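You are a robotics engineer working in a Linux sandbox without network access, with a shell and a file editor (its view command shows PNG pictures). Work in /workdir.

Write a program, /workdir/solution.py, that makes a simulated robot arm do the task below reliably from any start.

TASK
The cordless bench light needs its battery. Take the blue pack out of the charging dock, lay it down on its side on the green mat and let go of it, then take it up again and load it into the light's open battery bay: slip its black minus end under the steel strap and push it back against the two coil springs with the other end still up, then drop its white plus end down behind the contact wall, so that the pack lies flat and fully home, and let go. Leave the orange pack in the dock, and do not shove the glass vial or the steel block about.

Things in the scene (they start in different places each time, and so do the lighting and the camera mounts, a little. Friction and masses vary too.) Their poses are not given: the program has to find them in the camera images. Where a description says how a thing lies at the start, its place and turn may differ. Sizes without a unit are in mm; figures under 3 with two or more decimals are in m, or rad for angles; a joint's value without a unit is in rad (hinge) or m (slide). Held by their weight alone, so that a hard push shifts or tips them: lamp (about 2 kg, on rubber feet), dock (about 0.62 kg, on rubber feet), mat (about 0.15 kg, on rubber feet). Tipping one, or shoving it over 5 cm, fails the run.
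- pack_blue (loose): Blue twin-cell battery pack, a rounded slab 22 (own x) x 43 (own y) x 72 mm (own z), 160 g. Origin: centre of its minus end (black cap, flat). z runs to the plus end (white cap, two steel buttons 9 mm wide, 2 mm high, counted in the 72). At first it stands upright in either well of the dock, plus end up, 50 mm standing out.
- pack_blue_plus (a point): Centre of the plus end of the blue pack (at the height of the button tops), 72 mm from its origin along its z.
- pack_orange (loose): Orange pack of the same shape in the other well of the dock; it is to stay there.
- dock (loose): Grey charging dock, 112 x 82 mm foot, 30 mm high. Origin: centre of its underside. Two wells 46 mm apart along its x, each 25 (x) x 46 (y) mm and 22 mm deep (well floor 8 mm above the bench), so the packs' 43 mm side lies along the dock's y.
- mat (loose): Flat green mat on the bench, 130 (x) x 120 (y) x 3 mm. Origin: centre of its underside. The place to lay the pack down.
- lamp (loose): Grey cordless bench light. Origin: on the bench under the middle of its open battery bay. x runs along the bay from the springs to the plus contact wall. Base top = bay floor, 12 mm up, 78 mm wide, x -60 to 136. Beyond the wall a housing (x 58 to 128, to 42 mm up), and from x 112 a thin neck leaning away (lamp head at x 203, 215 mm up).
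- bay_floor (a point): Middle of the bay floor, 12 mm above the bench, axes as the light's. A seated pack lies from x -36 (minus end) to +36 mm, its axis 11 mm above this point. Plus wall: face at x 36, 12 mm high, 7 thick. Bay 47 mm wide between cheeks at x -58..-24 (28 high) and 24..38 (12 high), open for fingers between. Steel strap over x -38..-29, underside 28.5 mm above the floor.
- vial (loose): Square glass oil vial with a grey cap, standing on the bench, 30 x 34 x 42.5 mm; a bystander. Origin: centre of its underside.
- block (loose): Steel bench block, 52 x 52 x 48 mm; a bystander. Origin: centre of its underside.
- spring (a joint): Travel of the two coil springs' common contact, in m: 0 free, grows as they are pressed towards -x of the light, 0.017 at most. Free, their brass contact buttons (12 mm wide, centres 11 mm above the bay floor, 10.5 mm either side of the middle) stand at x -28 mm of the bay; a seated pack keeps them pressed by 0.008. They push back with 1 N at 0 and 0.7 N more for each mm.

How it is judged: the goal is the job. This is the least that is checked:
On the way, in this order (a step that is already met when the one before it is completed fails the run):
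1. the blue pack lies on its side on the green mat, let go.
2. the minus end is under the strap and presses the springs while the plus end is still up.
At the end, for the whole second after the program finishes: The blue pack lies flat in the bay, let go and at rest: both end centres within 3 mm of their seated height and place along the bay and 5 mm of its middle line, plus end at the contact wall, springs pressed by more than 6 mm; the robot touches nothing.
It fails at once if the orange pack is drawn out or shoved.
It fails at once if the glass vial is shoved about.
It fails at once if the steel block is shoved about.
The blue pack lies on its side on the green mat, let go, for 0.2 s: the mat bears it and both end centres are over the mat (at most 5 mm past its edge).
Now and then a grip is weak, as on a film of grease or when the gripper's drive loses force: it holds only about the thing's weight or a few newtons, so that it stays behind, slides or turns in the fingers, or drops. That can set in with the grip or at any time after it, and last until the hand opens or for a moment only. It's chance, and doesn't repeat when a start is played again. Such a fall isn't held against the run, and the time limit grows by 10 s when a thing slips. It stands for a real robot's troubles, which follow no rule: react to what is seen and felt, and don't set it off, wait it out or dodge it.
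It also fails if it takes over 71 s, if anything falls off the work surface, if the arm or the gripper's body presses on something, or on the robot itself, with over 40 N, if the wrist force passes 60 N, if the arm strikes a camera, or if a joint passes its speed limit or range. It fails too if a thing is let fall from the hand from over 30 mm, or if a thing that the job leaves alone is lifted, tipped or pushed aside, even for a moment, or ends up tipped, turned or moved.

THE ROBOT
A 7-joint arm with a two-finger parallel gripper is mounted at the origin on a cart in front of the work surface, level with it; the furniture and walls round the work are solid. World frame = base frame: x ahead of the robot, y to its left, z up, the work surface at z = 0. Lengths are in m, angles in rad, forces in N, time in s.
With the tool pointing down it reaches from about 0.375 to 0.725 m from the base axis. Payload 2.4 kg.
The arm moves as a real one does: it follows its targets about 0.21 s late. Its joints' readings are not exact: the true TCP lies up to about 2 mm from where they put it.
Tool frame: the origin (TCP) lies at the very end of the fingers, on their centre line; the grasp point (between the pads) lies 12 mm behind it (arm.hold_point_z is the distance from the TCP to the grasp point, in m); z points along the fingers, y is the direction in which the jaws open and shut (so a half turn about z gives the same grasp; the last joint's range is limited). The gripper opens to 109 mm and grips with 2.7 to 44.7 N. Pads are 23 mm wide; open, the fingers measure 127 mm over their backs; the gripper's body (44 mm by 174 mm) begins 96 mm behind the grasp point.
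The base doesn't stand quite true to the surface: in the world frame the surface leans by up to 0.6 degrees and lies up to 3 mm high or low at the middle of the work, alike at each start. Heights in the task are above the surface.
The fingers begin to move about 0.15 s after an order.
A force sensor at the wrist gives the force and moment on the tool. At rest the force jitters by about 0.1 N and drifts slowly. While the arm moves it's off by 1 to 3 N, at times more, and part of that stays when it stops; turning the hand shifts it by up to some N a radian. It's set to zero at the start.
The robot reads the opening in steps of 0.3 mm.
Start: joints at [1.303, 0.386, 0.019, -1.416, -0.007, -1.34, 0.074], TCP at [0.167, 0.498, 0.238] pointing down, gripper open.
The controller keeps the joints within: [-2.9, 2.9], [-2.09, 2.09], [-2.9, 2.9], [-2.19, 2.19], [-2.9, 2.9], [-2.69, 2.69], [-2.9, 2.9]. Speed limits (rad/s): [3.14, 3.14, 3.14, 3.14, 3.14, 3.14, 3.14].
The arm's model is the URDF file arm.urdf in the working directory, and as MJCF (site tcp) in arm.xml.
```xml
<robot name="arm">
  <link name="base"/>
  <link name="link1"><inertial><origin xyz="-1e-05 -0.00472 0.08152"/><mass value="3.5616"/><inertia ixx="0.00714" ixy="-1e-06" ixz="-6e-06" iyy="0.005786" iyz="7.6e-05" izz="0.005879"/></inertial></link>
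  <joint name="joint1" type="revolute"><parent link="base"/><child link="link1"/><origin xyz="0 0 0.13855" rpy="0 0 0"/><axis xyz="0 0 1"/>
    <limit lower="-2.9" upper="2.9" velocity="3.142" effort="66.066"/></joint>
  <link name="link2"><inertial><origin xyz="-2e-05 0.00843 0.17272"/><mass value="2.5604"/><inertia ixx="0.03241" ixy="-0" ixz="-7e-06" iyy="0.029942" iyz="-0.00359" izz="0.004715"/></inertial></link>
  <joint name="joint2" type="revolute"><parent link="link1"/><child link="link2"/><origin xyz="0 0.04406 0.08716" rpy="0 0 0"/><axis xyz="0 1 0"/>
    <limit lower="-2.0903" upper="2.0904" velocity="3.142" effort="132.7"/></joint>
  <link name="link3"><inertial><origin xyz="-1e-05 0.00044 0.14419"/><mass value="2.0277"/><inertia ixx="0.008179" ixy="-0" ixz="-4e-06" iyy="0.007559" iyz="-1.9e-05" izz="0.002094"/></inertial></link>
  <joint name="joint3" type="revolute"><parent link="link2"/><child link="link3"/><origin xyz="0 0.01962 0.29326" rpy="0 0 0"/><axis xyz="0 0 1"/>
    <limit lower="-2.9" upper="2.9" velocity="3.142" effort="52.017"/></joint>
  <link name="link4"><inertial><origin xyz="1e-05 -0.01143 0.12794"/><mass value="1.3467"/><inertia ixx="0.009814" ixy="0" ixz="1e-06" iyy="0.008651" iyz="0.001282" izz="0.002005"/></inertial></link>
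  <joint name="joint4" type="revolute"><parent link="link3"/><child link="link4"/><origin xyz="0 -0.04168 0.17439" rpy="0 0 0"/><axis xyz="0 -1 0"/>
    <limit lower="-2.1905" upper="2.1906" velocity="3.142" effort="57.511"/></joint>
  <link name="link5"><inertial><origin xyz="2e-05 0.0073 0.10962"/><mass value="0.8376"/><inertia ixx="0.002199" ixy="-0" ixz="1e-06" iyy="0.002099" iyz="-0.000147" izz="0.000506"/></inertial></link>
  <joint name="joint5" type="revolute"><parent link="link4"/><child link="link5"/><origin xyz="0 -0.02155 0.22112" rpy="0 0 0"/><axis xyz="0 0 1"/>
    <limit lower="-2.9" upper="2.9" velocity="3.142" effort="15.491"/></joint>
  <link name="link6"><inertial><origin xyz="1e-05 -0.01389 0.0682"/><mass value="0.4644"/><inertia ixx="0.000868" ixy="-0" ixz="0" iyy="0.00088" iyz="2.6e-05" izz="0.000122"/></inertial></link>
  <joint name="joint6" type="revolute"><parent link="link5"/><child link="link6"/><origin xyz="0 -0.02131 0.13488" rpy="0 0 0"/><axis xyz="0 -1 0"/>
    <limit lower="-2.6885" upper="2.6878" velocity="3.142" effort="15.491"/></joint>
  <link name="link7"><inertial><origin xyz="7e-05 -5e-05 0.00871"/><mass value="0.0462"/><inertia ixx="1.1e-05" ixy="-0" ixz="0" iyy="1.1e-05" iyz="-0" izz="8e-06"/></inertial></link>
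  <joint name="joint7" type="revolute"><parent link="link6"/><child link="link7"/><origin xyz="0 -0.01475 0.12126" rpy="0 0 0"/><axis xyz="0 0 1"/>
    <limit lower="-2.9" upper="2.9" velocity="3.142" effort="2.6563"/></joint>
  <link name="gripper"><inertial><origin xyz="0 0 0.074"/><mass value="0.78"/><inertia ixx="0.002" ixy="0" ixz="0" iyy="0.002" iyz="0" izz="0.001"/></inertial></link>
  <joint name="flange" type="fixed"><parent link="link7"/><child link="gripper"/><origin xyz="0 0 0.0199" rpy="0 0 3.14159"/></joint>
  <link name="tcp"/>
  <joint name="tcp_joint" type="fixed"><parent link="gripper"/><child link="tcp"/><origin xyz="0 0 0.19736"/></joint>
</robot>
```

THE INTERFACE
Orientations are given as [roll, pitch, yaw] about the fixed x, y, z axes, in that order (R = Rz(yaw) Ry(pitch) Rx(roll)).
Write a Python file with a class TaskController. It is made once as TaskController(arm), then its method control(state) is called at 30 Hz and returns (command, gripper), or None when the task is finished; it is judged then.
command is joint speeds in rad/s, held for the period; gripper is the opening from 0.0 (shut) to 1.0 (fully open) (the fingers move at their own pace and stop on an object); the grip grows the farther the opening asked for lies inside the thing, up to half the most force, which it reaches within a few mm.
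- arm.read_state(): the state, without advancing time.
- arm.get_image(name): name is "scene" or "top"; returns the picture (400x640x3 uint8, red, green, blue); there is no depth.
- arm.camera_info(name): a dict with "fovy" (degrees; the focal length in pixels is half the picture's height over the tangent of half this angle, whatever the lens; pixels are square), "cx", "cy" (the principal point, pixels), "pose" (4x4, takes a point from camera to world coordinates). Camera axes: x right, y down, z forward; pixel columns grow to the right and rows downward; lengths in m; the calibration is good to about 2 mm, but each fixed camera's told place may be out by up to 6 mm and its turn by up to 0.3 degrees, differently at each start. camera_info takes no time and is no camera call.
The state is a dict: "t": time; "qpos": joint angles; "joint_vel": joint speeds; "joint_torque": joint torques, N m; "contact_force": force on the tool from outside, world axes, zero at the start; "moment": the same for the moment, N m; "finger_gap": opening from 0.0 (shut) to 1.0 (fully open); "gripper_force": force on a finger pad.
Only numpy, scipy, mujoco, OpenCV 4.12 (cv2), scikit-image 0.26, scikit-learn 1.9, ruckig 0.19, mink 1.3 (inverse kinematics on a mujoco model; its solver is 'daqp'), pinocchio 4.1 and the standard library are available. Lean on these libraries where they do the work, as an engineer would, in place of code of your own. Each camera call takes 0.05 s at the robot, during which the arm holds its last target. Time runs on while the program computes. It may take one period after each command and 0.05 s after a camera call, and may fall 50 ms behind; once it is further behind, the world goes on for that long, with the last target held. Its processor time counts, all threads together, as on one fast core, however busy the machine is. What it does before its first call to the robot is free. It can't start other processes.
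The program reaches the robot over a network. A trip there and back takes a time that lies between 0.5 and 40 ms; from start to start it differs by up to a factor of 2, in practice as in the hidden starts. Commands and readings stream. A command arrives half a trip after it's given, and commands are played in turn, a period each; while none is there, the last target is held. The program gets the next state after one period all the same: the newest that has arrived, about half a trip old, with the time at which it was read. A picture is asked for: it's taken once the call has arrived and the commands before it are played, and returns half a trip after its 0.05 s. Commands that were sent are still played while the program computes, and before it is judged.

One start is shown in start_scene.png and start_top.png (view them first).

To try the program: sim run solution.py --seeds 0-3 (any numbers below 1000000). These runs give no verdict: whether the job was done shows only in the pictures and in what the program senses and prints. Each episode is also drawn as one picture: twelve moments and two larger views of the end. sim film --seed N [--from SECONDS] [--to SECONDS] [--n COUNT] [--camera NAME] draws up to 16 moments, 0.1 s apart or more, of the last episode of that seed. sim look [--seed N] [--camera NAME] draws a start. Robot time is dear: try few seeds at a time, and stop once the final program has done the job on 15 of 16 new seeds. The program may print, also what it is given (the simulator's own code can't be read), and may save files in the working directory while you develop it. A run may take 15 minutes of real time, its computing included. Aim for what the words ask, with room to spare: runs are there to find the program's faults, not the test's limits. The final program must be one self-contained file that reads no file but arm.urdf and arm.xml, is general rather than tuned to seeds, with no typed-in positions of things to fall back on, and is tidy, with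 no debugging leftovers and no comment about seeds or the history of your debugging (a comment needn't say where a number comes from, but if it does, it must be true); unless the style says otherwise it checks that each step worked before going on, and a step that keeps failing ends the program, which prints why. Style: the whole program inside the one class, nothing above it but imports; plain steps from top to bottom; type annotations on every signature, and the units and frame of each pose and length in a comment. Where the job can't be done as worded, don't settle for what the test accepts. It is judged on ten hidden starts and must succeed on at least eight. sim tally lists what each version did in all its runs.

View /workdir/start_scene.png

View /workdir/start_top.png

```bash
cd /workdir; ls -la; cat arm.xml; sim --help; nproc
```

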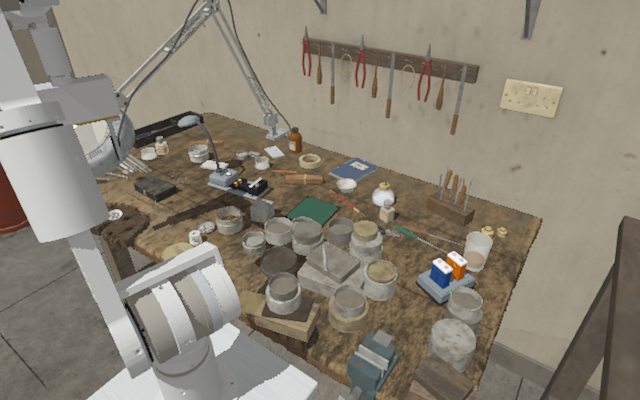

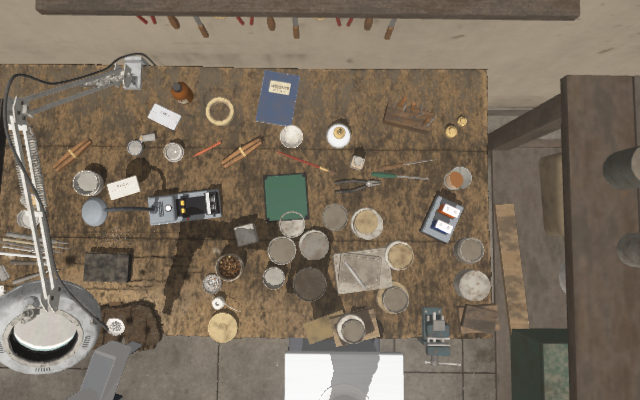

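```text
total 768
drwxr-xr-x  3 agent agent   4096 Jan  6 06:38 .
drwxr-xr-x 23 root  root    4096 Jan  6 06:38 ..
-rw-r--r--  1 agent agent   3473 Jan  1  1970 arm.urdf
-rw-r--r--  1 agent agent   2414 Jan  1  1970 arm.xml
drwxr-xr-x  2 agent agent   4096 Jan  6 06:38 pics
-rw-r--r--  1 agent agent 368849 Jan  1  1970 start_scene.png
-rw-r--r--  1 agent agent 390629 Jan  1  1970 start_top.png
<mujoco model="arm">
  <compiler angle="radian" eulerseq="XYZ"/>
  <worldbody>
    <body name="link1" pos="0 0 0.13855" euler="0 0 0">
      <joint name="joint1" axis="0 0 1" range="-2.9 2.9" armature="0.329"/>
      <inertial pos="-1e-05 -0.00472 0.08152" mass="3.5616" fullinertia="0.00714 0.005786 0.005879 -1e-06 -6e-06 7.6e-05"/>
      <body name="link2" pos="0 0.04406 0.08716" euler="0 0 0">
        <joint name="joint2" axis="0 1 0" range="-2.0903 2.0904" armature="0.619"/>
        <inertial pos="-2e-05 0.00843 0.17272" mass="2.5604" fullinertia="0.03241 0.029942 0.004715 -0 -7e-06 -0.00359"/>
        <body name="link3" pos="0 0.01962 0.29326" euler="0 0 0">
          <joint name="joint3" axis="0 0 1" range="-2.9 2.9" armature="0.122"/>
          <inertial pos="-1e-05 0.00044 0.14419" mass="2.0277" fullinertia="0.008179 0.007559 0.002094 -0 -4e-06 -1.9e-05"/>
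          <body name="link4" pos="0 -0.04168 0.17439" euler="0 0 0">
            <joint name="joint4" axis="0 -1 0" range="-2.1905 2.1906" armature="0.129"/>
            <inertial pos="1e-05 -0.01143 0.12794" mass="1.3467" fullinertia="0.009814 0.008651 0.002005 0 1e-06 0.001282"/>
            <body name="link5" pos="0 -0.02155 0.22112" euler="0 0 0">
              <joint name="joint5" axis="0 0 1" range="-2.9 2.9" armature="0.0229"/>
              <inertial pos="2e-05 0.0073 0.10962" mass="0.8376" fullinertia="0.002199 0.002099 0.000506 -0 1e-06 -0.000147"/>
              <body name="link6" pos="0 -0.02131 0.13488" euler="0 0 0">
                <joint name="joint6" axis="0 -1 0" range="-2.6885 2.6878" armature="0.0224"/>
                <inertial pos="1e-05 -0.01389 0.0682" mass="0.4644" fullinertia="0.000868 0.00088 0.000122 -0 0 2.6e-05"/>
                <body name="link7" pos="0 -0.01475 0.12126" euler="0 0 0">
                  <joint name="joint7" axis="0 0 1" range="-2.9 2.9" armature="0.00255"/>
                  <inertial pos="7e-05 -5e-05 0.00871" mass="0.0462" fullinertia="1.1e-05 1.1e-05 8e-06 -0 0 -0"/>
                  <body name="gripper" pos="0 0 0.0199" euler="0 0 3.14159">
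                    <inertial pos="0 0 0.074" mass="0.78" diaginertia="0.002 0.002 0.001"/>
                    <site name="tcp" pos="0 0 0.19736"/>
                  </body>
                </body>
              </body>
            </body>
          </body>
        </body>
      </body>
    </body>
  </worldbody>
</mujoco>usage: sim [-h] {run,look,film,tally} ...

positional arguments:
  {run,look,film,tally}

options:
  -h, --help            show this help message and exit
4
```

```bash
cd /workdir; for c in run look film tally; do sim $c --help; done; ls pics; sim look --seed 1; sim tally
```

```text
usage: sim run [-h] [--seeds SEEDS] [--film] program

positional arguments:
  program

options:
  -h, --help     show this help message and exit
  --seeds SEEDS
  --film
usage: sim look [-h] [--seed SEED] [--camera CAMERA]

options:
  -h, --help       show this help message and exit
  --seed SEED
  --camera CAMERA
usage: sim film [-h] [--seed SEED] [--from START] [--to STOP] [--n N]
                [--camera CAMERA]

options:
  -h, --help       show this help message and exit
  --seed SEED
  --from START
  --to STOP
  --n N
  --camera CAMERA
usage: sim tally [-h] [program]

positional arguments:
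  program

options:
  -h, --help  show this help message and exit
picture: /workdir/pics/look_1.png
no runs yet
```

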